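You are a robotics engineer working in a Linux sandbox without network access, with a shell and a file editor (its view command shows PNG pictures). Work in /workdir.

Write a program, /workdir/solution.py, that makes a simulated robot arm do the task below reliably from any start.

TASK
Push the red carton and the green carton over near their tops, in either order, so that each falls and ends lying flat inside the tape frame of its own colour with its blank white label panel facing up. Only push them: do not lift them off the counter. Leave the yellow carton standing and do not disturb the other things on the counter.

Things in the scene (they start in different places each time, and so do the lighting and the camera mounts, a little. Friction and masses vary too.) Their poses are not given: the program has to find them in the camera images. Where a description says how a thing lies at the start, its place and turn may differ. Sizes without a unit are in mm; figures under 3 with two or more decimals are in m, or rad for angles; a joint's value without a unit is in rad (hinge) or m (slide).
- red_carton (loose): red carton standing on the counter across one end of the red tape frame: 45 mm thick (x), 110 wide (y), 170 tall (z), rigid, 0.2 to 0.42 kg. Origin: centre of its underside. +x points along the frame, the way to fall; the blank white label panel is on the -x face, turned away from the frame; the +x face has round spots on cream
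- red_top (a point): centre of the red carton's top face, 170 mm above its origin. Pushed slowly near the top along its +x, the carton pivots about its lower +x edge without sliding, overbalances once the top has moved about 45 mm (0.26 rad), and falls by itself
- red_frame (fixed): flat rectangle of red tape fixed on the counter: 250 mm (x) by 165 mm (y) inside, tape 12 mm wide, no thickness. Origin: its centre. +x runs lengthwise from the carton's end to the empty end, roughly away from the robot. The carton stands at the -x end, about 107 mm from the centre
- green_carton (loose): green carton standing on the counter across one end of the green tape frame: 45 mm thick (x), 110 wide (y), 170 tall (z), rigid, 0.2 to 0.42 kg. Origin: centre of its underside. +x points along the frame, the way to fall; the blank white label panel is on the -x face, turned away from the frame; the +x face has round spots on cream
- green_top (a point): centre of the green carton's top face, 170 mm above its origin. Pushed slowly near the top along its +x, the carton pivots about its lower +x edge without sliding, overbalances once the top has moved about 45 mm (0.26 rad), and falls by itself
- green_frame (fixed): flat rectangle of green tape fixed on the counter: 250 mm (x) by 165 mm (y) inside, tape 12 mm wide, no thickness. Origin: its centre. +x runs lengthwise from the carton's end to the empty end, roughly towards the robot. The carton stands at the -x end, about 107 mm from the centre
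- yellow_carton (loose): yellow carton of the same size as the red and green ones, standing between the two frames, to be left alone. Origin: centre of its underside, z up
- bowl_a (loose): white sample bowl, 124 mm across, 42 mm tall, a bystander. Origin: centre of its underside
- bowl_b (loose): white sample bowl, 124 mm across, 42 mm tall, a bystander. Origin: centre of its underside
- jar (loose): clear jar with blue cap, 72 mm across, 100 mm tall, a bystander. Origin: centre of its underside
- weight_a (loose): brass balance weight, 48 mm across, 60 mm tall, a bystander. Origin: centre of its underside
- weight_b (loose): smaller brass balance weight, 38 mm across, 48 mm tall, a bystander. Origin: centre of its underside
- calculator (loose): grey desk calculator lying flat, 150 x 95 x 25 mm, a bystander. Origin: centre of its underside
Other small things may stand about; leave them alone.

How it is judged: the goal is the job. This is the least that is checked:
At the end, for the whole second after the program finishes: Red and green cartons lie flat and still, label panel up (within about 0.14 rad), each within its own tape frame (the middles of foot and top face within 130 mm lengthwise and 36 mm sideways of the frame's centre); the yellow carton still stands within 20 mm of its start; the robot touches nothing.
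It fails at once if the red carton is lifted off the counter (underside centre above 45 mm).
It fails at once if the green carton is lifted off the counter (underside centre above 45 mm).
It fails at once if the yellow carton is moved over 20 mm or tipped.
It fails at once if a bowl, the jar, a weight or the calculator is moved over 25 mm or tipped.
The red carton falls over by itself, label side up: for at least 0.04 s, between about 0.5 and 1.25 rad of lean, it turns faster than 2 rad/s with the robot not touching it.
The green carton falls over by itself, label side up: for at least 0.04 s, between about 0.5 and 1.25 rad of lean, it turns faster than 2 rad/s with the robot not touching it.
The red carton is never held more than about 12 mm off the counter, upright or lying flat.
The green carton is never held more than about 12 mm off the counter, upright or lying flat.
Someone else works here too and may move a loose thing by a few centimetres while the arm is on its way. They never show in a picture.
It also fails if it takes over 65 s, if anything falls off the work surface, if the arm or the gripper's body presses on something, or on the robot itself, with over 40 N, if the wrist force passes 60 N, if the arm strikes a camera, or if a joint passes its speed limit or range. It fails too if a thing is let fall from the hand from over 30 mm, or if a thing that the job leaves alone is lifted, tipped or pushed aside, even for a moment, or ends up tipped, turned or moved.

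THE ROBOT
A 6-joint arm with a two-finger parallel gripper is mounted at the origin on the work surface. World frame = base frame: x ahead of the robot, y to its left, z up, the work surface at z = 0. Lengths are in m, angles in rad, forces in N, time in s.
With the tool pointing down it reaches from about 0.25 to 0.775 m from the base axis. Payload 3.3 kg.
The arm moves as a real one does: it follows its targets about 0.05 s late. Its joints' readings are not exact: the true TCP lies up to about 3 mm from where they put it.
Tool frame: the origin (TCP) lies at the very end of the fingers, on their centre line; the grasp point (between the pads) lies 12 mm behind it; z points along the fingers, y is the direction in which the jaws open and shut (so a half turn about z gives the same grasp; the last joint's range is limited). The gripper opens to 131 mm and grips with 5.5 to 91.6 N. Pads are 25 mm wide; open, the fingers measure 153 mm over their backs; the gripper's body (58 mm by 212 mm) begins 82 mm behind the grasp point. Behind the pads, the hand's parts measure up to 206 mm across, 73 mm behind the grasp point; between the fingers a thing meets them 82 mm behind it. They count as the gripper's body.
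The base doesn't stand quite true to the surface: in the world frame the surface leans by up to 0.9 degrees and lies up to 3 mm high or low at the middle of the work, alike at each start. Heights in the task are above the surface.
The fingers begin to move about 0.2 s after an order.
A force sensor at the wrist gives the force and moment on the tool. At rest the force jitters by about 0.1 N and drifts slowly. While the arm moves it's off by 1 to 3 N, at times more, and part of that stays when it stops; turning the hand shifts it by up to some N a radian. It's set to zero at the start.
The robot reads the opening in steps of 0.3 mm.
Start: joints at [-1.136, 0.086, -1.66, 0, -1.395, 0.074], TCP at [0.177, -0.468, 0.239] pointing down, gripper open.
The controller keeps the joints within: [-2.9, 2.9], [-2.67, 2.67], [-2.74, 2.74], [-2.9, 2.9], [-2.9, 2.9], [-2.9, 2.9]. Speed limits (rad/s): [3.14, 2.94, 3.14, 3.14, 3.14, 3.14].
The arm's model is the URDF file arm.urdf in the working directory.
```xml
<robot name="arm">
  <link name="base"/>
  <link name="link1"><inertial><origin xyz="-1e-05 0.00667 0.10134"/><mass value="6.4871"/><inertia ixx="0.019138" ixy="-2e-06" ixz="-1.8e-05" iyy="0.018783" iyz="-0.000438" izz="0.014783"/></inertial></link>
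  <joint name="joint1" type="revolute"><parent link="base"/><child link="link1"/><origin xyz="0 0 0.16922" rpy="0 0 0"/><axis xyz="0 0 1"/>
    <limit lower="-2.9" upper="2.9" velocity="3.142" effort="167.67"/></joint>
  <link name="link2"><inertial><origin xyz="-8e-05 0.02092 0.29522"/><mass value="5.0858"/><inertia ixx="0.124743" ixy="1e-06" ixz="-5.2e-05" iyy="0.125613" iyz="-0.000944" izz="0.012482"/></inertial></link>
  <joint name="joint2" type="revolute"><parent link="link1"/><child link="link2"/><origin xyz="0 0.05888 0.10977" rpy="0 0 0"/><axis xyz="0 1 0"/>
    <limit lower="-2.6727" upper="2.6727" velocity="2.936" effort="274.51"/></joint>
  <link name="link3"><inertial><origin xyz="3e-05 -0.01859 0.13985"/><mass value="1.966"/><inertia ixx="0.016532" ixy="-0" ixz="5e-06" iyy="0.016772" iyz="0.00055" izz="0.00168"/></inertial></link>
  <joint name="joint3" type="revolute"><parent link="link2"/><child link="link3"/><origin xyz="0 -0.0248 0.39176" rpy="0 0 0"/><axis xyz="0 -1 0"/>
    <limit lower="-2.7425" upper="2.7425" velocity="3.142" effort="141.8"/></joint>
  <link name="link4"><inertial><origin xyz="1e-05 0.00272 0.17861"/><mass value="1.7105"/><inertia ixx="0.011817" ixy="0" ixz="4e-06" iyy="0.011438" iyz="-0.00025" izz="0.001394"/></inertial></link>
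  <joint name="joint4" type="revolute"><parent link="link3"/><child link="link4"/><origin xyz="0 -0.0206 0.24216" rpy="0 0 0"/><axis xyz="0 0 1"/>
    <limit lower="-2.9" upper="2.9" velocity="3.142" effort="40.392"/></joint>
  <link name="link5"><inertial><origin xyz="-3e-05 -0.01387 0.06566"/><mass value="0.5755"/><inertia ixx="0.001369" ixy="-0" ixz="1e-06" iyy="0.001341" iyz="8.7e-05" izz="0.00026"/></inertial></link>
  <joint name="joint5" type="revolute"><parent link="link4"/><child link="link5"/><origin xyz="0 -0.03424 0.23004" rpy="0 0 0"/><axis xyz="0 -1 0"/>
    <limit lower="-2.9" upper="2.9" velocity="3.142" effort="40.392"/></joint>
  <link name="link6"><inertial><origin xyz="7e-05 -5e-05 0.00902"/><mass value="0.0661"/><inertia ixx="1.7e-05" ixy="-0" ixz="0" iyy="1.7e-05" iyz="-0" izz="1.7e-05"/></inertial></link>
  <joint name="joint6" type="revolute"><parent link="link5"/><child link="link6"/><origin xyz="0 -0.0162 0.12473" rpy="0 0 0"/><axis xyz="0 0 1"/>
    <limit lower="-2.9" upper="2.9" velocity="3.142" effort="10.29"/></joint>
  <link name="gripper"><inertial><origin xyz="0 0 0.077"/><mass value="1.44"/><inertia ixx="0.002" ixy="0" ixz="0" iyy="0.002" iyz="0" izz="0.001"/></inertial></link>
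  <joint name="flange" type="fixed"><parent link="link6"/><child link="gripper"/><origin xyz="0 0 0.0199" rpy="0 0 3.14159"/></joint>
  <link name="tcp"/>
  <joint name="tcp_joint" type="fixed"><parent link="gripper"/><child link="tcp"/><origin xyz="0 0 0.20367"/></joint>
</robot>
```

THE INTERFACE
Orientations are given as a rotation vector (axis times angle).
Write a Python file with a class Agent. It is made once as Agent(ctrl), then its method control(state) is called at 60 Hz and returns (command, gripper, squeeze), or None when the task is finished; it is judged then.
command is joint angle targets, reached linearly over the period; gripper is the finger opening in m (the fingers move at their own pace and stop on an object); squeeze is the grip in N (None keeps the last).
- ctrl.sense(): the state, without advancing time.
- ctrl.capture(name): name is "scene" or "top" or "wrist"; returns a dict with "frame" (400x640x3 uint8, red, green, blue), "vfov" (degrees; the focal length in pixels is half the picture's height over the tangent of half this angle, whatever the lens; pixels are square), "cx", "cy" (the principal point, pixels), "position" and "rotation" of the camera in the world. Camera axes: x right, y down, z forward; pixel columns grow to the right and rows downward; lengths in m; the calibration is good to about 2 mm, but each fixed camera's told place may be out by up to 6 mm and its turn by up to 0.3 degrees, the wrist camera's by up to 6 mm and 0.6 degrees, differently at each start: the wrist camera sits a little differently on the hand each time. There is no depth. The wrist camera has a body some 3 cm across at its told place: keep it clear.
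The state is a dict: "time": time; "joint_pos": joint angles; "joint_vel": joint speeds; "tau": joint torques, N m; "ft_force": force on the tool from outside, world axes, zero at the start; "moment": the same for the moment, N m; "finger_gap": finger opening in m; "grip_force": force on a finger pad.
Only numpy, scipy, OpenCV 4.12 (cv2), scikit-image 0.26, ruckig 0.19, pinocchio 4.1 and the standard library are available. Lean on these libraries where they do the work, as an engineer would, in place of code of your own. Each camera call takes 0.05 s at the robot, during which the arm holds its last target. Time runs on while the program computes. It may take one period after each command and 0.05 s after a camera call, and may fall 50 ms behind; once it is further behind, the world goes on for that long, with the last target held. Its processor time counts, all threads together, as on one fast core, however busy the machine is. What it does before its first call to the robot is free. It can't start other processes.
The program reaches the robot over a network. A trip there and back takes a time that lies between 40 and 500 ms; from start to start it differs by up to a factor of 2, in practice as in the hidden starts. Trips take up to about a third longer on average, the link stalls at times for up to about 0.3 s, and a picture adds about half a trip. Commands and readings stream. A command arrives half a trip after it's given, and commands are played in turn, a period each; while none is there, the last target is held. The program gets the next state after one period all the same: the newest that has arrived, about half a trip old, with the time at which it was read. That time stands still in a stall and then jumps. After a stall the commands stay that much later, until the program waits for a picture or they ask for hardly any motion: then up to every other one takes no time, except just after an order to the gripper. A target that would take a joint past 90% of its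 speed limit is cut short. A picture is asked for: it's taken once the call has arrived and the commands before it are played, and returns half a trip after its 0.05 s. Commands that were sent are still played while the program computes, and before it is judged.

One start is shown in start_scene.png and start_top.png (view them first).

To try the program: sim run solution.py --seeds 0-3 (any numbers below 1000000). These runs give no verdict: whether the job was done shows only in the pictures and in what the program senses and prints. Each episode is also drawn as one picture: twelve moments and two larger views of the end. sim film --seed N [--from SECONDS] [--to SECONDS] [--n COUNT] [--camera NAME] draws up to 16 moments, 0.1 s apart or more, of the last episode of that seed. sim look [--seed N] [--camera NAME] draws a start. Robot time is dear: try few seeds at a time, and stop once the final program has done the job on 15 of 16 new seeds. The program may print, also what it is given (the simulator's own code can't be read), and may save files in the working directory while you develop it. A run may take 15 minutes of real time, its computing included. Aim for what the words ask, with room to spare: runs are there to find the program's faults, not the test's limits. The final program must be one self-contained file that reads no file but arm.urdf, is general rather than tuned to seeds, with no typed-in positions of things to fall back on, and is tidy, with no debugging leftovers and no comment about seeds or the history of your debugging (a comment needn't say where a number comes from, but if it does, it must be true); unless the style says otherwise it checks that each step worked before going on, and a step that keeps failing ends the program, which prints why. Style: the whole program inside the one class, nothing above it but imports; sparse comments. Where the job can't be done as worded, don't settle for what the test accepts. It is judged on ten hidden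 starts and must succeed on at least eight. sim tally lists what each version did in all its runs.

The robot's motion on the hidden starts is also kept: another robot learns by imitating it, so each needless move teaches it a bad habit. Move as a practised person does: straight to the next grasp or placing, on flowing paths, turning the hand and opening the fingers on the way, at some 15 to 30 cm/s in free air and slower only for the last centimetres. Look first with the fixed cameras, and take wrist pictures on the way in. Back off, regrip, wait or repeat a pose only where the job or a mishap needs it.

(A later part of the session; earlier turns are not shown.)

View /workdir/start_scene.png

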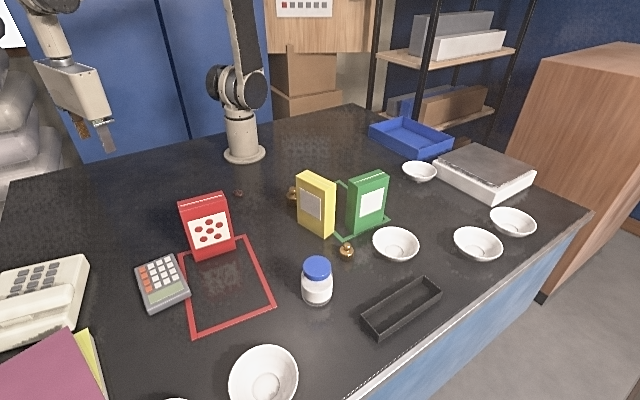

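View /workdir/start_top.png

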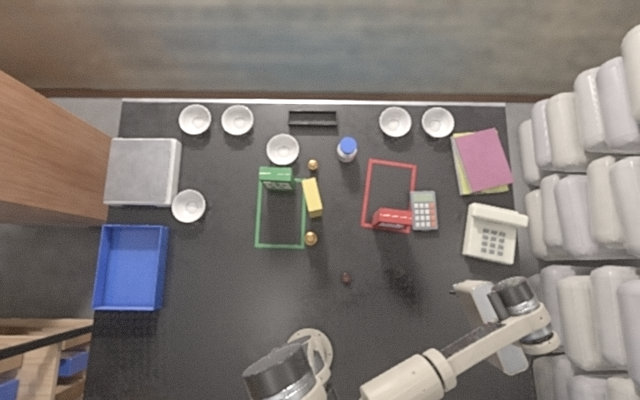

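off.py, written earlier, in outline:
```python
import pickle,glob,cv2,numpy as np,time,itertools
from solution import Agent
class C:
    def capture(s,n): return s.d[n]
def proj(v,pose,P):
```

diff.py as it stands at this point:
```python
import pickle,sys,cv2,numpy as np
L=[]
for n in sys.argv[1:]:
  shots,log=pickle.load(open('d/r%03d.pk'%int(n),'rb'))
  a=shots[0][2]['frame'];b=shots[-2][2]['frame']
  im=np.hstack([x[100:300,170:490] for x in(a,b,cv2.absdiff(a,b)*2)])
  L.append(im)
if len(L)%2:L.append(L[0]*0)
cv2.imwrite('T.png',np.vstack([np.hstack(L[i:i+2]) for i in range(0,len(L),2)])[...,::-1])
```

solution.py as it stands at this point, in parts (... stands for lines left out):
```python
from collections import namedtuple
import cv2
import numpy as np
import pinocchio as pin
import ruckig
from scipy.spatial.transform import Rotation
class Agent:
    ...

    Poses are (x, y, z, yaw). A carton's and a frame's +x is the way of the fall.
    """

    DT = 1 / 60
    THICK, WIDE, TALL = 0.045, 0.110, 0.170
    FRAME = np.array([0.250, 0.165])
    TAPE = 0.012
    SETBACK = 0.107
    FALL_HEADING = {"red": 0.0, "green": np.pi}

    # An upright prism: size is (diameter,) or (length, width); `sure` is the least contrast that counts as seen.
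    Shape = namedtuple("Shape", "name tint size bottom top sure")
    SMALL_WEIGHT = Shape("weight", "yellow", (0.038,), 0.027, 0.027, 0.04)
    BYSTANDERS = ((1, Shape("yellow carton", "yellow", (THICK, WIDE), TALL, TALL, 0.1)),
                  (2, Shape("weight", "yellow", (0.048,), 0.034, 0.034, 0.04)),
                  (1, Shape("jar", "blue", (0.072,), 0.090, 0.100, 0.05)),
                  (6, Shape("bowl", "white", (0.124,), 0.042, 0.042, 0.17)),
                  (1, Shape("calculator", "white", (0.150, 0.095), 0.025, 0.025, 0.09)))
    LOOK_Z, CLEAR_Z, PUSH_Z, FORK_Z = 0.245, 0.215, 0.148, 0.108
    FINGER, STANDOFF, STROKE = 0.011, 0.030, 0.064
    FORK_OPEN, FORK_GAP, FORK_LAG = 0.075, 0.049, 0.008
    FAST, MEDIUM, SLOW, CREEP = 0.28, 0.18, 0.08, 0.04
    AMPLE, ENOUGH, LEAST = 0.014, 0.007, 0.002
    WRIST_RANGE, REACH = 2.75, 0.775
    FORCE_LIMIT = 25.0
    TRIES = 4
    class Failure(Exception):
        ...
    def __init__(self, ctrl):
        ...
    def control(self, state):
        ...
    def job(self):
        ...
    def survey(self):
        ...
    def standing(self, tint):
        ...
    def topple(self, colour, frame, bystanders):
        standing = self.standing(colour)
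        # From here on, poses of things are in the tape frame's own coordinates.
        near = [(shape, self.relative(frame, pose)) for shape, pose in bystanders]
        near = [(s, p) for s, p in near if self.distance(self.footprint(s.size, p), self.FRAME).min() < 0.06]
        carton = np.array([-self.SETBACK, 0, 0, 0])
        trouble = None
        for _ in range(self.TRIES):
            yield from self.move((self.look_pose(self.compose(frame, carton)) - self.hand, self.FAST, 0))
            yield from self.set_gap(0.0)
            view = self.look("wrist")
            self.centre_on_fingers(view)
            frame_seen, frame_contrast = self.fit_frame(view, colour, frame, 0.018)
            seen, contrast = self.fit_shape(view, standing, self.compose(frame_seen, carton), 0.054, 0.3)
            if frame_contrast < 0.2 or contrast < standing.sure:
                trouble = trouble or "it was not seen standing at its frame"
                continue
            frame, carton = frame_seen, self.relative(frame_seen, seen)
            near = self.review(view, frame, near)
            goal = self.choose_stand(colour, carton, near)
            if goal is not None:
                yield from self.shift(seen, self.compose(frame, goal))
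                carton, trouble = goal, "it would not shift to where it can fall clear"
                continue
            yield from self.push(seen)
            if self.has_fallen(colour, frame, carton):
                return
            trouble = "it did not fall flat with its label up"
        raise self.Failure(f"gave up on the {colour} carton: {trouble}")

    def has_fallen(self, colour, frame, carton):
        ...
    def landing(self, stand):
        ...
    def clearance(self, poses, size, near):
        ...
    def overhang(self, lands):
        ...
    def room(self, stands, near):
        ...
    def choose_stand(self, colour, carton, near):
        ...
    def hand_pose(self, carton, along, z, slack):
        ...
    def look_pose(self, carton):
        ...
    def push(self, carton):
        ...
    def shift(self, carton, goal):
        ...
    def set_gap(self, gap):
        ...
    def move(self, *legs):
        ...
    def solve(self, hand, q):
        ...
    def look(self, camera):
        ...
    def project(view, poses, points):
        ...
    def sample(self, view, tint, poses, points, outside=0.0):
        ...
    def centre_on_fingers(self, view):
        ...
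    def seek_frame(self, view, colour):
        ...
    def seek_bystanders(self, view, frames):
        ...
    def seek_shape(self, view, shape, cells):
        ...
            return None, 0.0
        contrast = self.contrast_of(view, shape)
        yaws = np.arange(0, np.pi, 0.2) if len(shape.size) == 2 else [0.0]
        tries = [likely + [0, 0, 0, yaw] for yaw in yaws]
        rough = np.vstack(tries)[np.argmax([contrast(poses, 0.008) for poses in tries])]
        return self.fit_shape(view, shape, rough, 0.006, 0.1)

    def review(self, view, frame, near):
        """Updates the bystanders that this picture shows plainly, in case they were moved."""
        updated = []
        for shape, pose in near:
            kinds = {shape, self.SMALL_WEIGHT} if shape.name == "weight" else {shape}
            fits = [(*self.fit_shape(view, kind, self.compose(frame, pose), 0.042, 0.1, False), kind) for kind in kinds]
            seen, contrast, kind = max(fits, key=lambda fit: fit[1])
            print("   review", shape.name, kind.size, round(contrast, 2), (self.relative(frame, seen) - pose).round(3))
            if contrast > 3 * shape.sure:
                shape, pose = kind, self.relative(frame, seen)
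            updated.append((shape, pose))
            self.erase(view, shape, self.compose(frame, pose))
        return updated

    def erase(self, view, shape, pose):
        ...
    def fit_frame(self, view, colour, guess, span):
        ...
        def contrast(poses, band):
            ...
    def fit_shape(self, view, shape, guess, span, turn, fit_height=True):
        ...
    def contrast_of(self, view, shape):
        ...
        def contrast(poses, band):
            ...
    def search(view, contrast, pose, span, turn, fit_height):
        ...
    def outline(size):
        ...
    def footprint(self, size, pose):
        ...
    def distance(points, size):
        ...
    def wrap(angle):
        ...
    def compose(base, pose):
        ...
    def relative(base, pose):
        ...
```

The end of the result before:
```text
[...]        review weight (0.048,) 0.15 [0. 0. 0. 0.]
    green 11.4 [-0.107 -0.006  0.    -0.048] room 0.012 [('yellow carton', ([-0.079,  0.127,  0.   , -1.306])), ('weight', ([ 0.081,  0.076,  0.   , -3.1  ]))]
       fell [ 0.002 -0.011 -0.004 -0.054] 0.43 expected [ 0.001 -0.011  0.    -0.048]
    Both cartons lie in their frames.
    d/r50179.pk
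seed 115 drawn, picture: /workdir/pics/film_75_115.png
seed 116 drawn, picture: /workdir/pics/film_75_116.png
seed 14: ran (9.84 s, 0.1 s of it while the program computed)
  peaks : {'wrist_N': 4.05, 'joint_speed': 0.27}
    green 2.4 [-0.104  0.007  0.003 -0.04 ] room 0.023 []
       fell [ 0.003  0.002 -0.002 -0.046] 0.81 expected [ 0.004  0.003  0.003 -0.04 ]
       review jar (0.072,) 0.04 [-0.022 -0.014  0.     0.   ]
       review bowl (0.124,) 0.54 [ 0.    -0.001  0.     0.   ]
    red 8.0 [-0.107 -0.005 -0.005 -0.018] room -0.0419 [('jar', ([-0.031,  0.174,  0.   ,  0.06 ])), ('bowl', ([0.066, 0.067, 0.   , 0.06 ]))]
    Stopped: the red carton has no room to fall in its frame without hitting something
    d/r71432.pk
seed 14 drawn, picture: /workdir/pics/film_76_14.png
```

```bash
cd /workdir; cat > t.py <<'E'
from off import *
c=C();a=Agent(c);E={};L=[];Y=[]
for f in sorted(glob.glob('d/r*.pk')):
  shots,log=pickle.load(open(f,'rb'));c.d={'top':shots[0][2]};F,B=a.survey();prev=None;last={}
  for nm,t,d in shots:
    if nm!='wrist':continue
    c.d={'w':d};v=a.look('w');col=min(F,key=lambda k:np.linalg.norm(a.compose(F[k],[-.12,0,0,0])[:2]-v['eye'][:2]));fr,_=a.fit_frame(v,col,F[col],.018)
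    ly,q=a.fit_shape(v,a.Shape('c',col,(.17,.11),0,.045,0),fr,.036,.2)
    st,q2=a.fit_shape(v,a.standing(col),a.compose(fr,[-.107,0,0,0]),.054,.3)
    E.setdefault('q',[]).append((round(q,2),round(q2,2)))
    if q>q2:
      if prev is None or f in('d/r002.pk','d/r006.pk','d/r008.pk','d/r012.pk'):continue
      pv,pf,ps=prev;T=a.relative(fr,ly);base=a.contrast_of(pv,a.standing(col))
      line=np.array([(0,y,.17) for y in np.linspace(-.052,.052,21)]);ends=np.array([(0,y,.17) for y in(-1,1)])
      def both(w):
        def con(P,b):
          b2=max(b,.003)
          on=a.sample(pv,'white',P,line);o1=a.sample(pv,'white',P,line+[b2,0,0]);o2=a.sample(pv,'white',P,line-[b2,0,0])
          return base(P,b)+w*(on-np.maximum(o1,o2)).mean(1)
        return con
      g=a.compose(pf,[-.107,0,0,0])
      V={'A':ps,'B':a.search(pv,base,g,.054,.3,False)[0],'C':a.search(pv,both(.3),g,.054,.3,False)[0],'D':a.search(pv,both(.3),g,.054,.3,True)[0],'B-3':a.search(pv,base,g-[0,0,.003,0],.054,.3,False)[0]}
      for k,p in V.items():E.setdefault(k,[]).append(T-a.landing(a.relative(pf,p)))
      prev=None
    else:
      prev=(v,fr,st)
      s,p=B[0];r=a.relative(F[col],p)
      if a.distance(a.footprint(s.size,r),a.FRAME).min()<.04:
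        r_,g_,b_=cv2.split(v['image'].astype(np.float32));v['n']=np.clip((np.minimum(r_,g_)-b_)/(np.maximum(r_,g_)+30)/.35,0,1)
        o=[];im=v['image'].copy();box(im,v,a.compose(fr,r),a.LYING[::-1] if 0 else np.array([.045,.11,.17]),1,(255,0,255))
        for tn in('yellow','n'):
          p2,k=a.fit_shape(v,a.standing(tn),a.compose(fr,r),.042,.1,False);o.append(((a.relative(fr,p2)-r).round(3),round(k,2)))
        box(im,v,p2,np.array([.045,.11,.17]),1);L.append(im);print(f,col,o)
print(sorted(E.pop('q')))
for k,e in E.items():e=np.array(e)*1000;print(k,len(e),e.mean(0).round(1),e.std(0).round(1),np.abs(e-e.mean(0)).max(0).round(1))
L=L[:15];L+=[L[0]*0]*(-len(L)%3)
cv2.imwrite('T.png',np.vstack([np.hstack(L[i:i+3]) for i in range(0,len(L),3)])[...,::-1])
E
python3 t.py
```

View /workdir/T.png

```text
d/r002.pk green [(array([ 0.083,  0.04 ,  0.   , -0.376]), 0.0), (array([ 0.083,  0.04 ,  0.   , -0.376]), 0.0)]
d/r003.pk green [(array([-0.   ,  0.005,  0.   , -0.22 ]), 0.02), (array([-0.   ,  0.015,  0.   , -0.196]), 0.06)]
d/r007.pk green [(array([ 0.081,  0.044,  0.   , -0.376]), 0.0), (array([ 0.081,  0.044,  0.   , -0.376]), 0.0)]
d/r010.pk green [(array([-0.002,  0.008,  0.   ,  0.   ]), 0.56), (array([-0.   , -0.004,  0.   ,  0.012]), 0.6)]
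d/r011.pk green [(array([-0.054, -0.013,  0.   , -0.072]), 0.0), (array([-0.056, -0.011,  0.   ,  0.008]), 0.01)]
d/r012.pk green [(array([-0.007,  0.009,  0.   ,  0.376]), 0.11), (array([-0.006,  0.008,  0.   ,  0.34 ]), 0.18)]
d/r012.pk red [(array([ 0.001,  0.009,  0.   , -0.16 ]), 0.07), (array([ 0.   ,  0.013,  0.   , -0.184]), 0.1)]
d/r33334.pk red [(array([-0.022, -0.039,  0.   ,  0.376]), 0.15), (array([ 0.041, -0.014,  0.   ,  0.28 ]), 0.17)]
d/r44919.pk green [(array([-0.004,  0.009,  0.   , -0.082]), 0.11), (array([-0.004,  0.009,  0.   , -0.082]), 0.17)]
d/r44919.pk green [(array([-0.003,  0.01 ,  0.   ,  0.316]), 0.08), (array([ 0.007, -0.001,  0.   ,  0.22 ]), 0.13)]
d/r44919.pk red [(array([ 0.002,  0.006,  0.   , -0.058]), 0.13), (array([ 0.001,  0.007,  0.   , -0.052]), 0.22)]
d/r44919.pk red [(array([ 0.003,  0.005,  0.   , -0.006]), 0.22), (array([ 0.   ,  0.005,  0.   , -0.006]), 0.39)]
d/r48236.pk green [(array([0.002, 0.001, 0.   , 0.166]), 0.1), (array([0.002, 0.001, 0.   , 0.076]), 0.21)]
d/r48236.pk red [(array([-0.   ,  0.003,  0.   ,  0.048]), 0.14), (array([0.   , 0.004, 0.   , 0.018]), 0.16)]
d/r48236.pk red [(array([-0.005, -0.   ,  0.   ,  0.012]), 0.35), (array([-0.008,  0.002,  0.   ,  0.012]), 0.41)]
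d/r50179.pk green [(array([-0.033, -0.008,  0.   ,  0.112]), 0.22), (array([-0.031, -0.016,  0.   ,  0.088]), 0.28)]
d/r50179.pk green [(array([-0.033, -0.012,  0.   ,  0.024]), 0.35), (array([-0.032, -0.012,  0.   ,  0.018]), 0.42)]
d/r69762.pk red [(array([ 0.004, -0.002,  0.   ,  0.   ]), 0.31), (array([ 0.003, -0.013,  0.   ,  0.292]), 0.36)]
d/r69762.pk red [(array([ 0.002, -0.   ,  0.   ,  0.004]), 0.13), (array([-0.002, -0.001,  0.   , -0.012]), 0.14)]
d/r69762.pk red [(array([ 0.005, -0.002,  0.   ,  0.04 ]), 0.13), (array([ 0.001, -0.002,  0.   , -0.006]), 0.13)]
d/r87821.pk green [(array([ 0.083,  0.04 ,  0.   , -0.376]), 0.0), (array([ 0.083,  0.04 ,  0.   , -0.376]), 0.0)]
d/r87821.pk green [(array([ 0.083,  0.04 ,  0.   , -0.376]), 0.0), (array([ 0.083,  0.04 ,  0.   , -0.376]), 0.0)]
d/r91873.pk red [(array([-0.001,  0.001,  0.   ,  0.006]), 0.39), (array([-0.002,  0.003,  0.   ,  0.014]), 0.48)]
d/r91873.pk red [(array([-0.008,  0.   ,  0.   ,  0.118]), 0.08), (array([-0.002,  0.005,  0.   ,  0.136]), 0.1)]
d/r92701.pk green [(array([-0.001, -0.003,  0.   , -0.012]), 0.07), (array([-0.002, -0.001,  0.   ,  0.016]), 0.12)]
[(0.07, 0.44), (0.08, 0.38), (0.08, 0.45), (0.09, 0.31), (0.13, 0.31), (0.13, 0.49), (0.13, 0.59), (0.14, 0.33), (0.14, 0.44), (0.14, 0.56), (0.15, 0.39), (0.15, 0.49), (0.15, 0.62), (0.16, 0.4), (0.16, 0.48), (0.16, 0.55), (0.17, 0.34), (0.17, 0.47), (0.17, 0.53), (0.17, 0.54), (0.17, 0.57), (0.17, 0.62), (0.18, 0.53), (0.18, 0.54), (0.19, 0.4), (0.19, 0.49), (0.19, 0.62), (0.2, 0.32), (0.2, 0.37), (0.2, 0.58), (0.21, 0.46), (0.21, 0.62), (0.22, 0.35), (0.22, 0.43), (0.22, 0.5), (0.23, 0.32), (0.23, 0.46), (0.24, 0.48), (0.24, 0.49), (0.24, 0.49), (0.26, 0.39), (0.27, 0.45), (0.28, 0.32), (0.28, 0.36), (0.28, 0.37), (0.28, 0.44), (0.29, 0.47), (0.29, 0.53), (0.31, 0.57), (0.32, 0.52), (0.33, 0.51), (0.36, 0.43), (0.36, 0.44), (0.38, 0.45), (0.41, 0.43), (0.43, 0.19), (0.43, 0.48), (0.47, 0.67), (0.49, 0.19), (0.51, 0.26), (0.52, 0.24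), (0.54, 0.19), (0.57, 0.17), (0.57, 0.22), (0.57, 0.22), (0.57, 0.25), (0.58, 0.23), (0.59, 0.18), (0.59, 0.37), (0.6, 0.26), (0.61, 0.25), (0.63, 0.28), (0.64, 0.25), (0.66, 0.19), (0.66, 0.24), (0.66, 0.37), (0.69, 0.19), (0.69, 0.31), (0.7, 0.43), (0.71, 0.26), (0.71, 0.29), (0.71, 0.3), (0.71, 0.39), (0.75, 0.35), (0.75, 0.36), (0.77, 0.31), (0.79, 0.28), (0.79, 0.36), (0.8, 0.29), (0.8, 0.33), (0.81, 0.32), (0.81, 0.32), (0.82, 0.3), (0.83, 0.27), (0.83, 0.29), (0.85, 0.35), (0.85, 0.44), (0.88, 0.35), (0.96, 0.34)]
A 34 [ 2.1 -0.8 -3.9 -1.5] [3.3 6.4 4.8 7.8] [ 8.3 30.8 10.1 34.5]
B 34 [ 2.1 -0.1 -2.9 -1.5] [ 3.2  6.6  0.9 13. ] [ 8.1 35.4  2.1 70.5]
C 34 [ 1.7 -0.7 -2.9  0.3] [3.1 7.  0.9 5.5] [ 8.5 27.7  2.1 21.7]
D 34 [ 0.9 -1.6 -1.  -0.8] [2.7 6.6 4.3 5.1] [ 7.1 26.5 10.5 16.8]
B-3 34 [ 1.2 -0.6  0.1 -1.9] [ 3.3  8.2  0.9 11.2] [ 8.4 33.   2.1 46.1]
```

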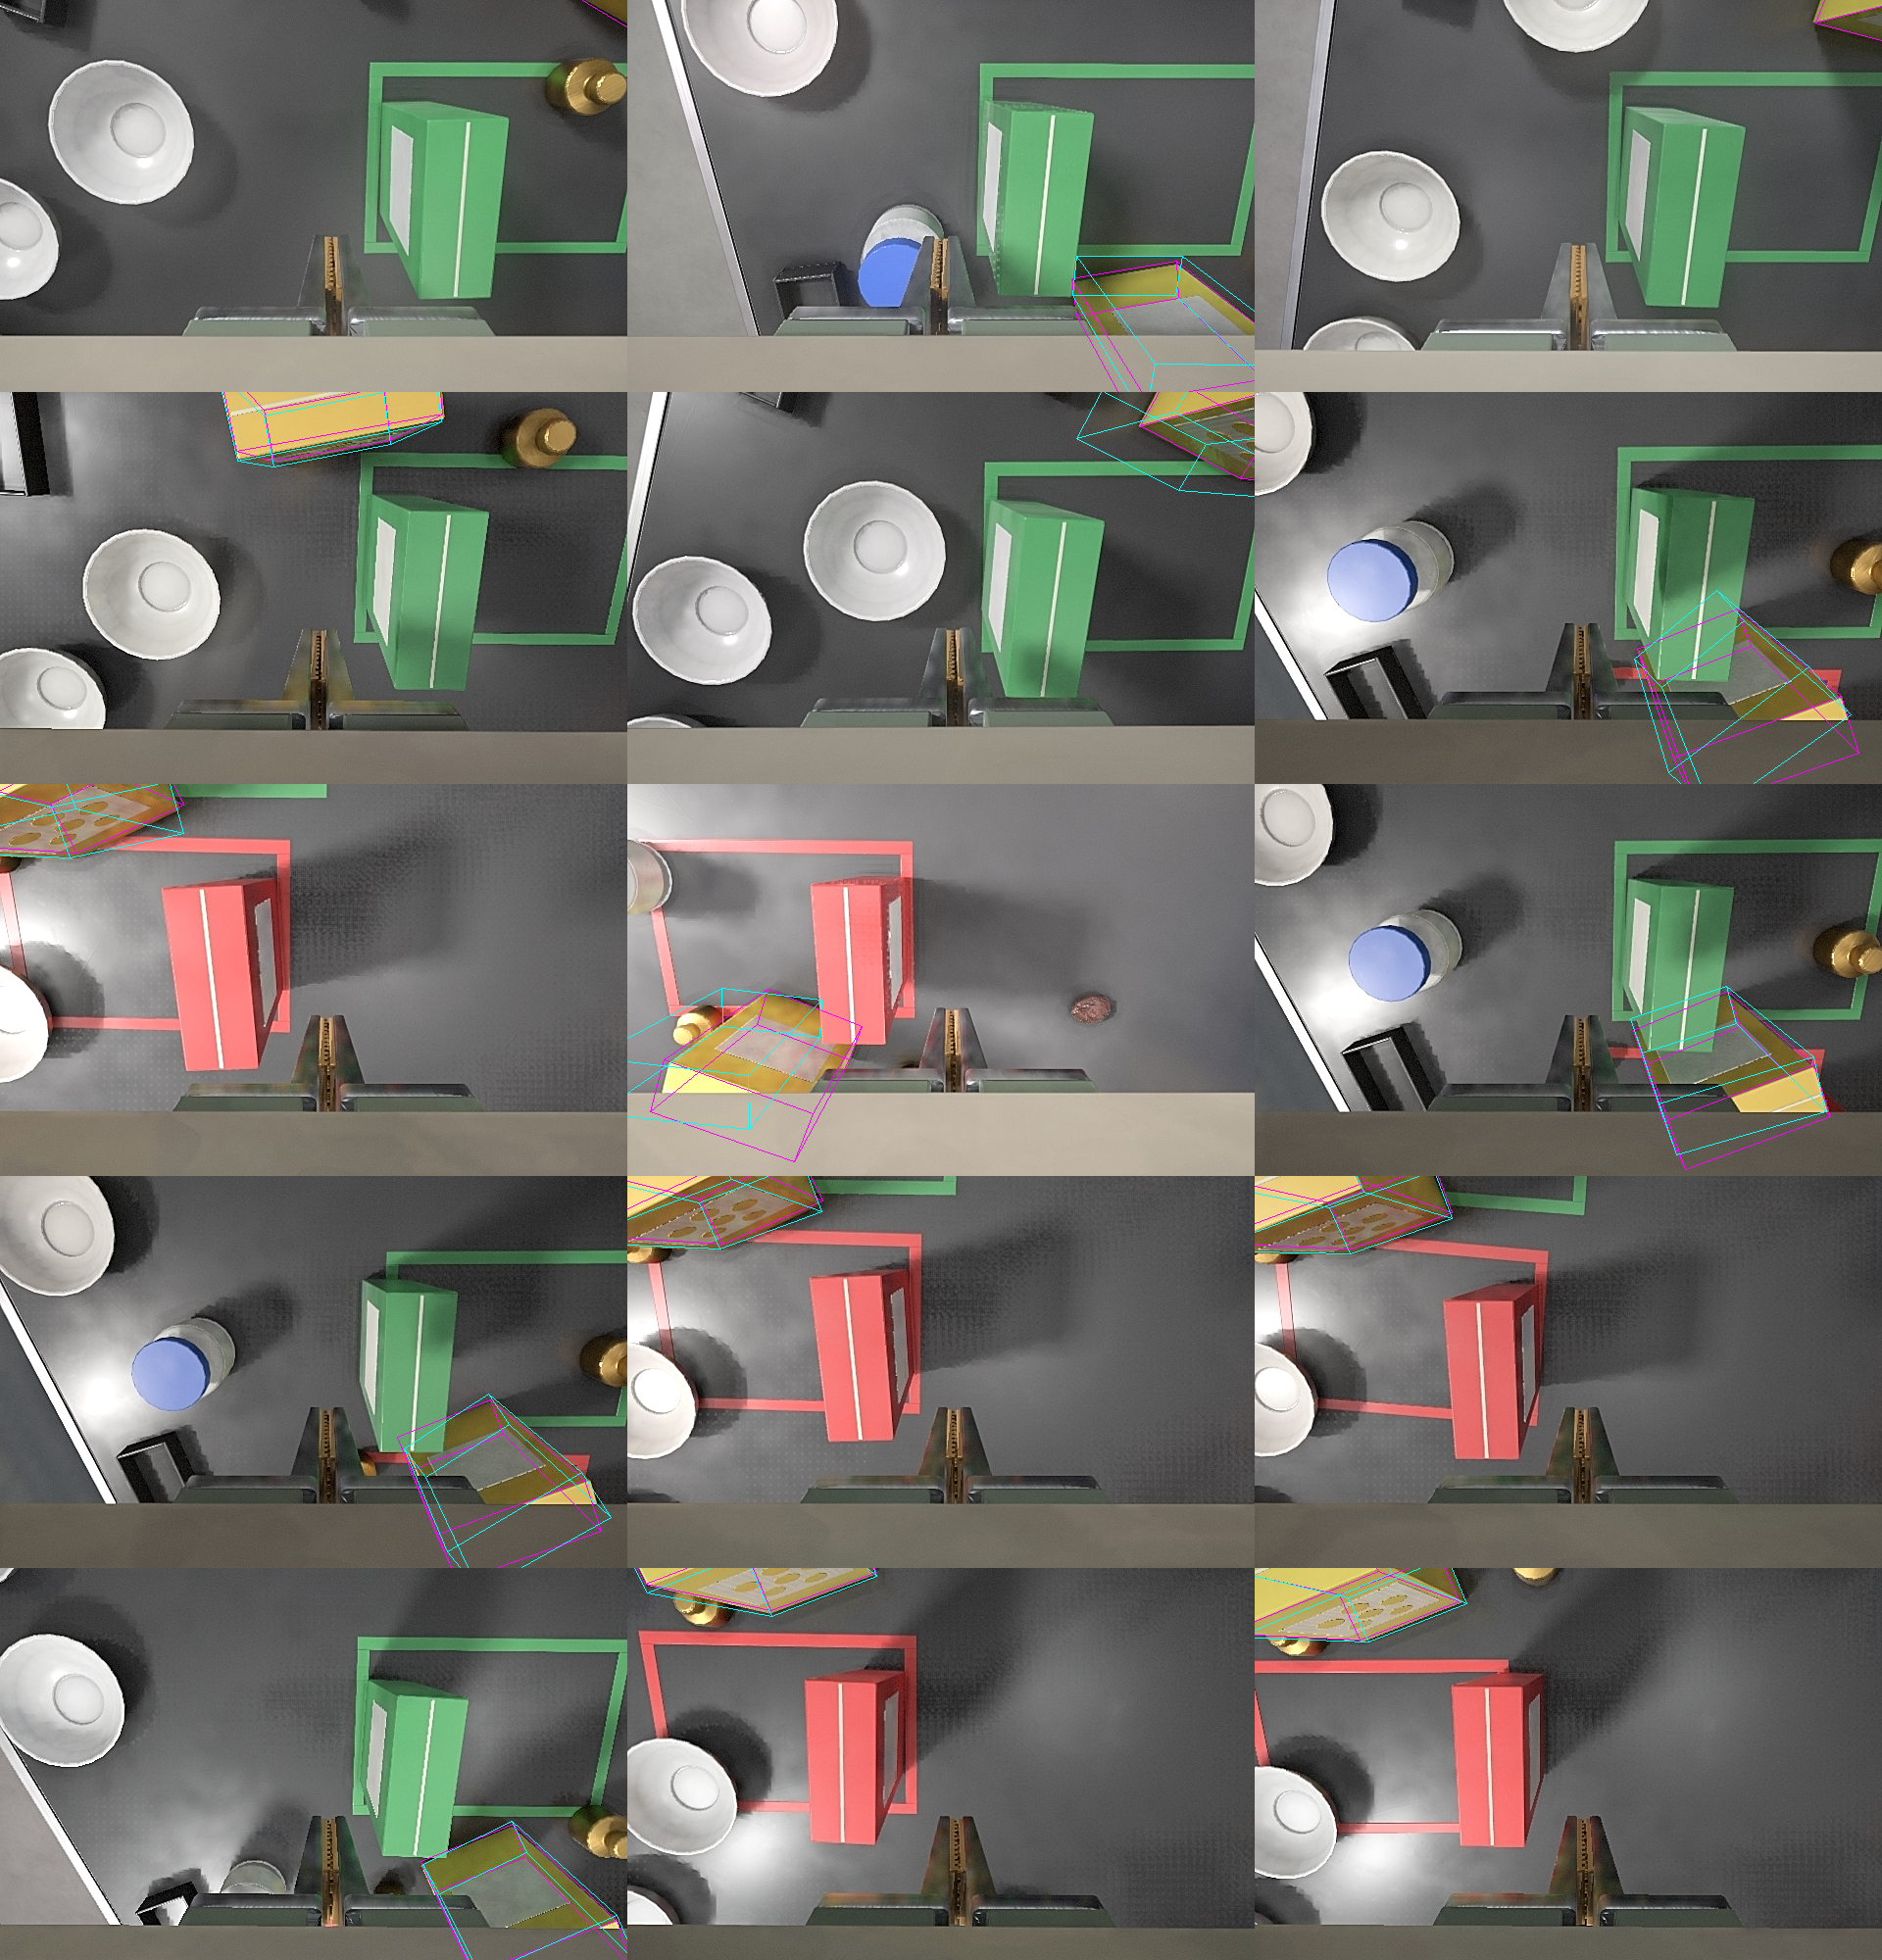

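```bash
cd /workdir; python3 - <<'E'
s=open('t.py').read()
s=s.replace("      prev=None\n    else","""      if max(abs(E[k][-1][1]) for k in 'AD')>.005:
        im=pv['image'].copy();box(im,pv,V['A'],np.array([.045,.11,.17]),1);box(im,pv,V['D'],np.array([.045,.11,.17]),1,(255,255,0));box(im,pv,pf,np.array([.25,.165,0]),1);Y.append(im);print(f,col,E['A'][-1].round(3),E['D'][-1].round(3))
      prev=None\n    else""").replace(";print(f,col,o)","").replace("L=L[:15]","L=Y").replace("print(sorted(E.pop('q')))","E.pop('q')")
open('t.py','w').write(s)
E
python3 t.py; cp T.png U.png; python3 diff.py 50179 33334 44919 69762 86626 48236 91873 92701 71432 61975 87821
```

View /workdir/U.png

View /workdir/T.png

```text
d/r001.pk green [ 0.005 -0.007 -0.014  0.   ] [ 0.002 -0.003 -0.007  0.   ]
d/r003.pk green [ 0.006 -0.032 -0.011 -0.036] [ 0.004 -0.028 -0.012 -0.006]
d/r004.pk green [ 0.006 -0.002 -0.007 -0.002] [ 0.004 -0.025 -0.002 -0.002]
d/r005.pk red [ 0.008  0.011 -0.014  0.012] [-0.     0.002  0.004  0.004]
d/r011.pk red [ 0.004  0.011 -0.01   0.01 ] [0.    0.008 0.001 0.01 ]
d/r92701.pk green [ 0.004 -0.006 -0.01  -0.006] [ 0.    -0.001  0.002  0.   ]
A 34 [ 2.1 -0.8 -3.9 -1.5] [3.3 6.4 4.8 7.8] [ 8.3 30.8 10.1 34.5]
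B 34 [ 2.1 -0.1 -2.9 -1.5] [ 3.2  6.6  0.9 13. ] [ 8.1 35.4  2.1 70.5]
C 34 [ 1.7 -0.7 -2.9  0.3] [3.1 7.  0.9 5.5] [ 8.5 27.7  2.1 21.7]
D 34 [ 0.9 -1.6 -1.  -0.8] [2.7 6.6 4.3 5.1] [ 7.1 26.5 10.5 16.8]
B-3 34 [ 1.2 -0.6  0.1 -1.9] [ 3.3  8.2  0.9 11.2] [ 8.4 33.   2.1 46.1]
```

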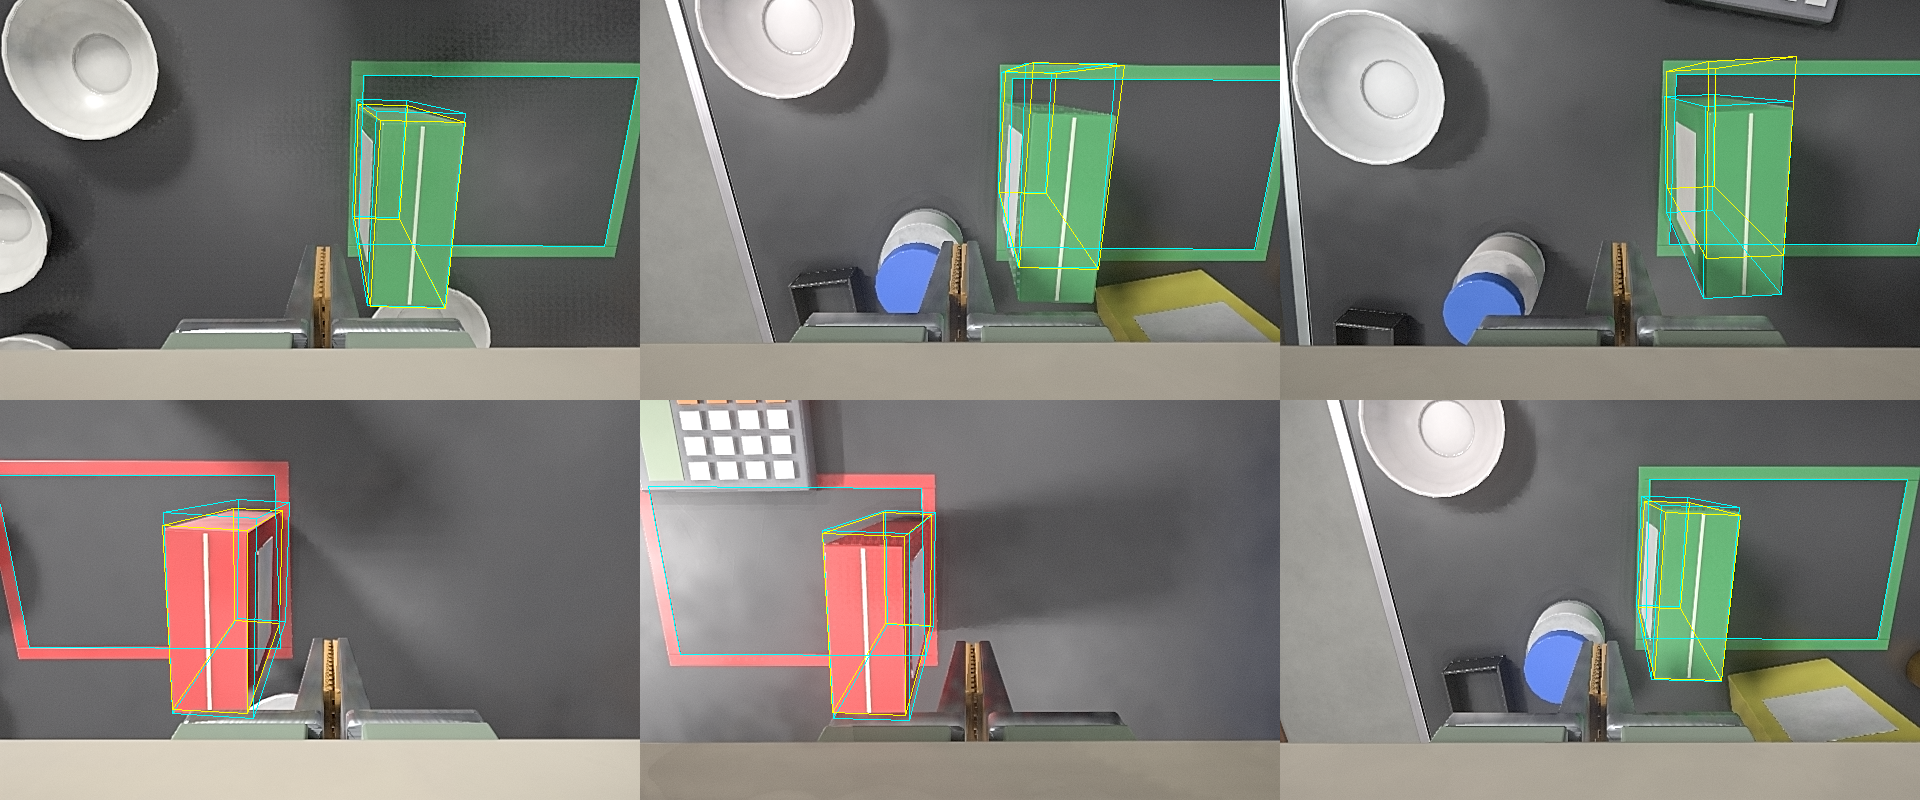

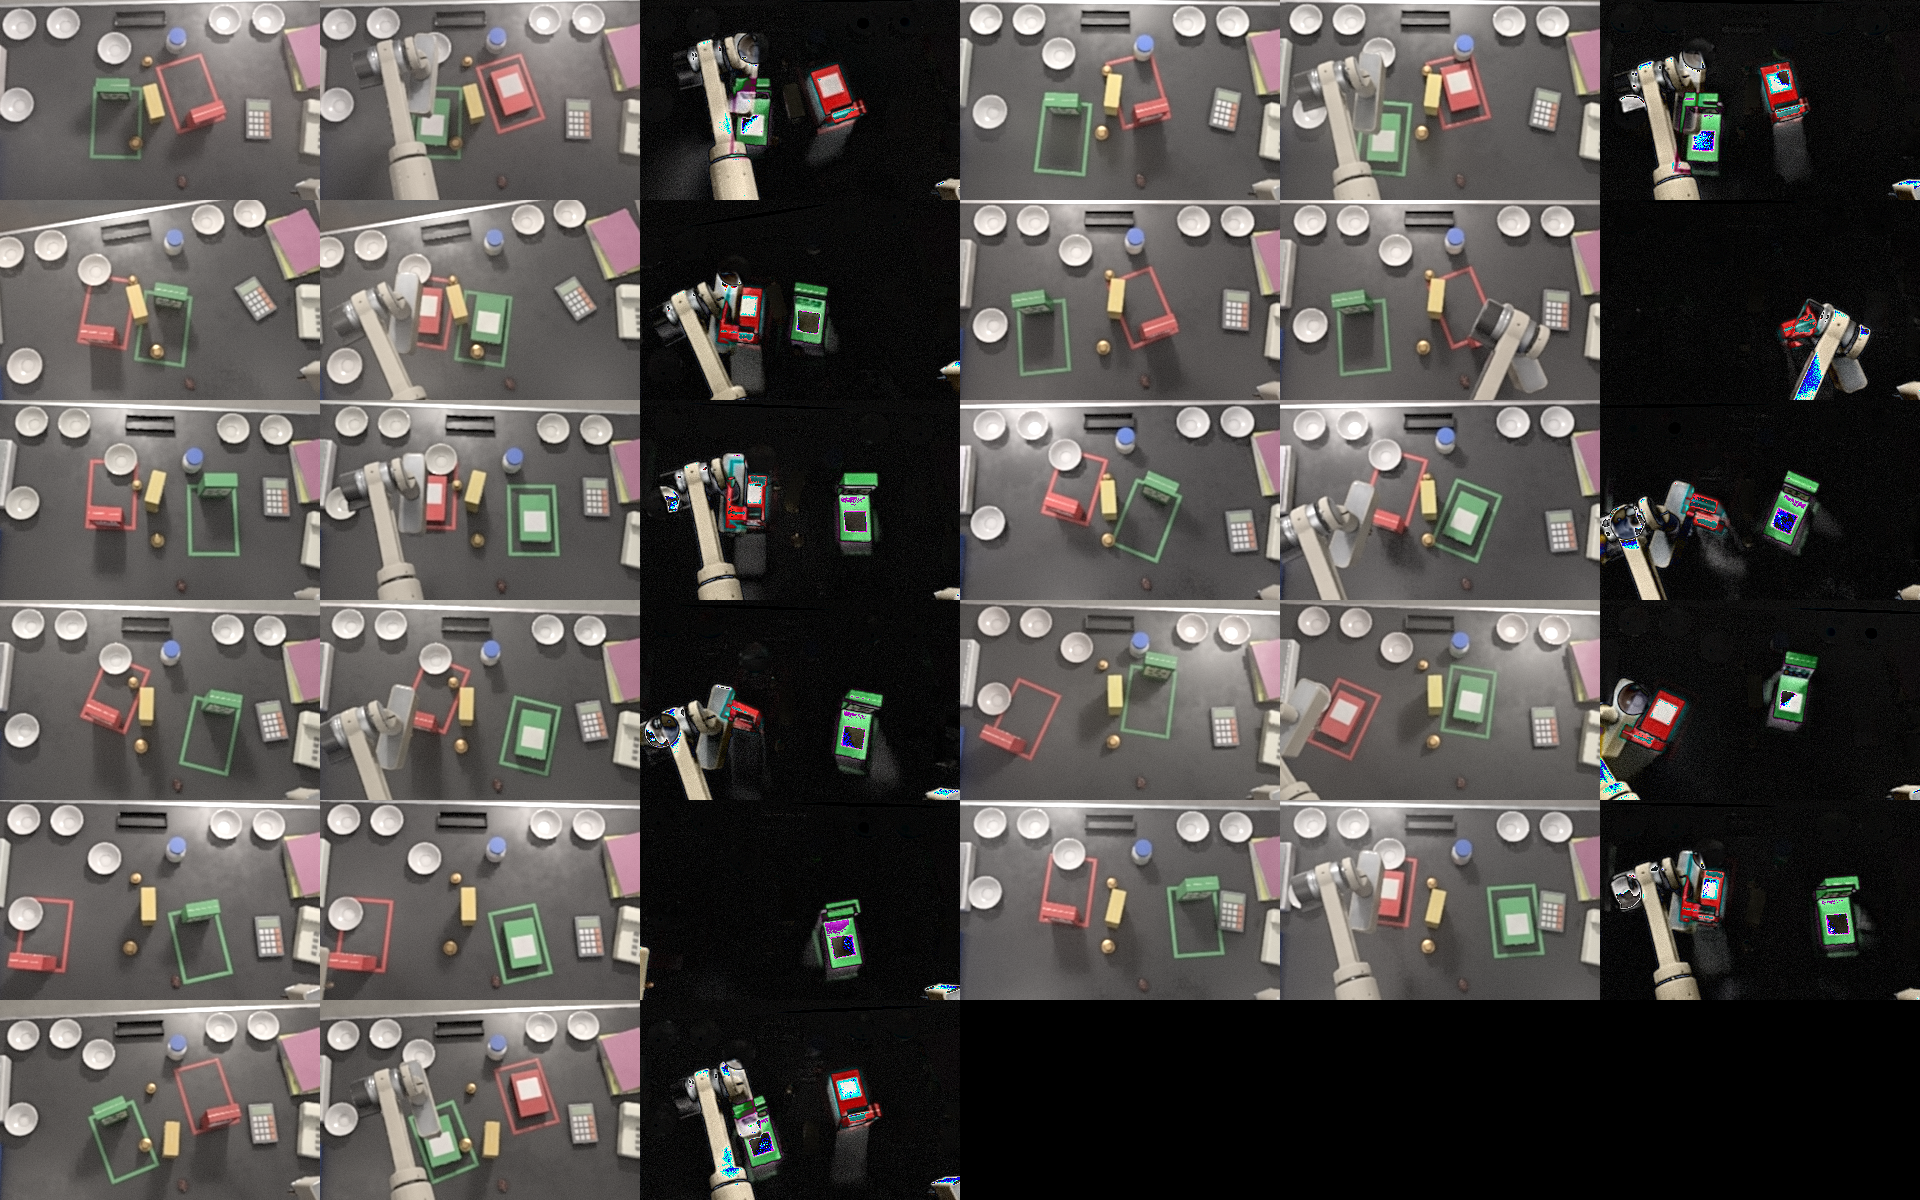

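```bash
cd /workdir; python3 - <<'E'
s=open('solution.py').read()
def R(a,b):
    global s
    assert a in s,a
    s=s.replace(a,b)
R('''    def review(''','''    def fit_carton(self, view, colour, guess):
        """A standing carton's pose from the white seam along its top, or failing that from its silhouette."""
        shape, kernel = self.standing(colour), np.ones((13, 13), np.uint8)
        ridge = cv2.morphologyEx(view["white"], cv2.MORPH_TOPHAT, kernel)
        seams = (ridge > 0.15) & (cv2.morphologyEx(view[colour], cv2.MORPH_CLOSE, kernel) > 0.3)
        contrast, fits = self.contrast_of(view, shape), []
        for contour in cv2.findContours(np.uint8(seams), cv2.RETR_LIST, cv2.CHAIN_APPROX_NONE)[0]:
            rays = np.column_stack([(contour[:, 0] - view["centre"]) / view["focal"], np.ones(len(contour))])
            rays = rays @ view["axes"].T
            points = (view["eye"] + rays * (guess[2] + self.TALL - view["eye"][2]) / rays[:, 2:])[:, :2]
            middle = points.mean(0)
            way = np.linalg.svd(points - middle, full_matrices=False)[2][0]
            way *= np.sign(way @ (middle - view["eye"][:2]))
            along = (points - middle) @ way
            if 0.06 < np.ptp(along) < self.WIDE + 0.01:
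                # The hand may hide the far end, so measure from the near one.
                yaw = guess[3] + self.wrap(2 * (np.arctan2(way[0], -way[1]) - guess[3])) / 2
                pose = np.array([*middle + way * (along.min() + self.SEAM / 2), guess[2], yaw])
                fits.append((pose, float(contrast(pose[None], 0.005)[0])))
                self.ptp = np.ptp(along)
        fits = [fit for fit in fits if fit[1] > shape.sure]
        return max(fits, key=lambda fit: fit[1]) if fits else self.fit_shape(view, shape, guess, 0.054, 0.3, False)

    def review(''')
R("    TAPE = 0.012\n","    TAPE, SEAM = 0.012, 0.106\n")
R("self.fit_shape(view, standing, self.compose(frame_seen, carton), 0.054, 0.3)","self.fit_carton(view, colour, self.compose(frame_seen, carton))")
open('solution.py','w').write(s)
E
cat > t2.py <<'E'
from off import *
c=C();a=Agent(c);E=[];Q=[];P=[]
for f in sorted(glob.glob('d/r*.pk')):
  shots,log=pickle.load(open(f,'rb'));c.d={'top':shots[0][2]};F,B=a.survey();prev=None
  for nm,t,d in shots:
    if nm!='wrist':continue
    c.d={'w':d};v=a.look('w');col=min(F,key=lambda k:np.linalg.norm(a.compose(F[k],[-.12,0,0,0])[:2]-v['eye'][:2]));fr,_=a.fit_frame(v,col,F[col],.018)
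    ly,q=a.fit_shape(v,a.Shape('c',col,(.17,.11),0,.045,0),fr,.036,.2);T=a.relative(fr,ly)
    a.ptp=0;st,q2=a.fit_carton(v,col,a.compose(fr,[-.107,0,0,0]))
    panel = np.mgrid[0:0.04:9j, -0.025:0.025:9j, .045:.045:1j].reshape(3, -1).T
    lab=a.sample(v,col,ly[None],panel).mean()
    Q.append((v['eye'][2].round(2),round(q,2),round(q2,2),T[2].round(3),round(float(lab),2),round(a.ptp,3)))
    if a.ptp==0 or q2<.15:
      if prev is not None and f not in('d/r002.pk','d/r006.pk','d/r008.pk','d/r012.pk'):E.append(T-a.landing(prev))
      prev=None
    else: prev=a.relative(fr,st)
e=np.array(E)*1000;print(len(e),e.mean(0).round(1),e.std(0).round(1),np.abs(e-e.mean(0)).max(0).round(1))
Q=np.array(Q);print(Q[np.argsort(Q[:,-1])])
E
python3 t2.py
```

```text
7 [  4.   -2.   -3.1 -26.8] [ 3.2  5.7  0.9 49.6] [  6.2  13.5   1.9 119.6]
[[ 0.4    0.7    0.41  -0.005  0.     0.   ]
 [ 0.4    0.6    0.25  -0.003  0.     0.   ]
 [ 0.4    0.63   0.29  -0.002  0.     0.   ]
 [ 0.4    0.82   0.31  -0.002  0.02   0.   ]
 [ 0.4    0.69   0.32  -0.005  0.     0.   ]
 [ 0.4    0.66   0.39  -0.002  0.     0.   ]
 [ 0.4    0.83   0.27  -0.003  0.     0.   ]
 [ 0.41   0.52   0.22  -0.004  0.     0.   ]
 [ 0.4    0.64   0.25  -0.003  0.     0.   ]
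 [ 0.4    0.24   0.4   -0.01   0.     0.062]
 [ 0.4    0.8    0.35  -0.004  0.     0.062]
 [ 0.4    0.71   0.3   -0.002  0.     0.063]
 [ 0.43   0.24   0.48  -0.011  0.01   0.063]
 [ 0.4    0.18   0.51   0.001  0.     0.064]
 [ 0.4    0.57   0.22  -0.004  0.     0.064]
 [ 0.4    0.43   0.18  -0.004  0.     0.066]
 [ 0.4    0.66   0.25  -0.007  0.     0.067]
 [ 0.4    0.49   0.19  -0.002  0.     0.067]
 [ 0.4    0.54   0.19  -0.005  0.     0.069]
 [ 0.4    0.71   0.24  -0.005  0.     0.069]
 [ 0.4    0.83   0.27  -0.001  0.03   0.069]
 [ 0.4    0.57   0.16  -0.002  0.     0.069]
 [ 0.43   0.43   0.51  -0.012  0.     0.07 ]
 [ 0.4    0.19   0.4    0.004  0.     0.072]
 [ 0.43   0.24   0.48   0.008  0.     0.072]
 [ 0.4    0.77   0.31  -0.002  0.03   0.072]
 [ 0.4    0.28   0.34   0.     0.     0.073]
 [ 0.4    0.22   0.38  -0.008  0.     0.073]
 [ 0.4    0.16   0.49   0.01   0.04   0.074]
 [ 0.4    0.2    0.31  -0.012  0.     0.074]
 [ 0.4    0.2    0.29   0.001  0.     0.076]
 [ 0.43   0.28   0.35   0.01   0.     0.078]
 [ 0.43   0.21   0.41   0.004  0.     0.078]
 [ 0.43   0.31   0.56  -0.002  0.     0.08 ]
 [ 0.4    0.51   0.25  -0.004  0.     0.081]
 [ 0.4    0.81   0.33  -0.003  0.01   0.082]
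 [ 0.4    0.58   0.23  -0.004  0.     0.084]
 [ 0.43   0.21   0.46  -0.005  0.     0.085]
 [ 0.4    0.71   0.41  -0.002  0.01   0.086]
 [ 0.4    0.61   0.23  -0.002  0.     0.086]
 [ 0.4    0.59   0.27  -0.002  0.     0.087]
 [ 0.4    0.23   0.44   0.008  0.04   0.089]
 [ 0.4    0.69   0.19  -0.003  0.     0.089]
 [ 0.43   0.28   0.41  -0.012  0.     0.09 ]
 [ 0.4    0.66   0.18  -0.004  0.01   0.091]
 [ 0.4    0.71   0.27  -0.004  0.     0.091]
 [ 0.43   0.18   0.34   0.     0.     0.091]
 [ 0.41   0.57   0.2   -0.003  0.     0.092]
 [ 0.4    0.96   0.32  -0.002  0.     0.094]
 [ 0.4    0.79   0.32  -0.004  0.     0.095]
 [ 0.43   0.29   0.41  -0.002  0.01   0.096]
 [ 0.4    0.57   0.24  -0.003  0.01   0.097]
 [ 0.4    0.88   0.37  -0.004  0.01   0.099]
 [ 0.4    0.81   0.32  -0.004  0.01   0.099]
 [ 0.4    0.29   0.45  -0.006  0.     0.1  ]
 [ 0.4    0.79   0.28  -0.003  0.     0.1  ]
 [ 0.4    0.32   0.46  -0.005  0.     0.102]
 [ 0.4    0.8    0.31  -0.001  0.     0.103]
 [ 0.4    0.47   0.65  -0.001  0.     0.105]
 [ 0.4    0.17   0.43   0.003  0.01   0.105]
 [ 0.43   0.36   0.46  -0.01   0.     0.105]
 [ 0.4    0.85   0.17  -0.002  0.     0.105]
 [ 0.4    0.15   0.38   0.011  0.     0.105]
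 [ 0.43   0.08   0.39   0.007  0.     0.105]
 [ 0.43   0.36   0.37   0.012  0.02   0.105]
 [ 0.4    0.33   0.51   0.003  0.     0.106]
 [ 0.4    0.41   0.39   0.005  0.01   0.106]
 [ 0.4    0.22   0.33  -0.006  0.     0.106]
 [ 0.43   0.14   0.55  -0.005  0.01   0.106]
 [ 0.43   0.07   0.41  -0.005  0.     0.106]
 [ 0.43   0.17   0.57   0.004  0.     0.106]
 [ 0.43   0.17   0.53   0.007  0.01   0.106]
 [ 0.4    0.13   0.31   0.002  0.     0.106]
 [ 0.43   0.2    0.54  -0.003  0.     0.106]
 [ 0.4    0.17   0.57  -0.002  0.     0.106]
 [ 0.4    0.85   0.33  -0.002  0.     0.106]
 [ 0.43   0.38   0.16   0.008  0.     0.106]
 [ 0.4    0.16   0.44  -0.008  0.     0.107]
 [ 0.4    0.13   0.49   0.007  0.01   0.107]
 [ 0.4    0.26   0.3    0.001  0.     0.107]
 [ 0.43   0.19   0.59  -0.005  0.     0.107]
 [ 0.43   0.19   0.46  -0.002  0.     0.107]
 [ 0.43   0.16   0.54  -0.002  0.     0.107]
 [ 0.43   0.27   0.38   0.01   0.     0.107]
 [ 0.43   0.14   0.4   -0.011  0.     0.107]
 [ 0.4    0.14   0.31   0.012  0.     0.107]
 [ 0.43   0.09   0.29   0.006  0.     0.107]
 [ 0.43   0.17   0.53   0.012  0.01   0.107]
 [ 0.43   0.28   0.31  -0.004  0.     0.107]
 [ 0.43   0.15   0.47  -0.001  0.02   0.107]
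 [ 0.43   0.15   0.4    0.001  0.01   0.108]
 [ 0.4    0.75   0.28  -0.004  0.02   0.108]
 [ 0.4    0.17   0.33  -0.012  0.     0.108]
 [ 0.4    0.59   0.17  -0.002  0.     0.108]
 [ 0.4    0.22   0.45  -0.007  0.     0.108]
 [ 0.43   0.13   0.57  -0.009  0.     0.108]
 [ 0.43   0.08   0.41  -0.008  0.     0.109]
 [ 0.4    0.75   0.28  -0.003  0.02   0.11 ]
 [ 0.43   0.23   0.29  -0.007  0.     0.111]]
```

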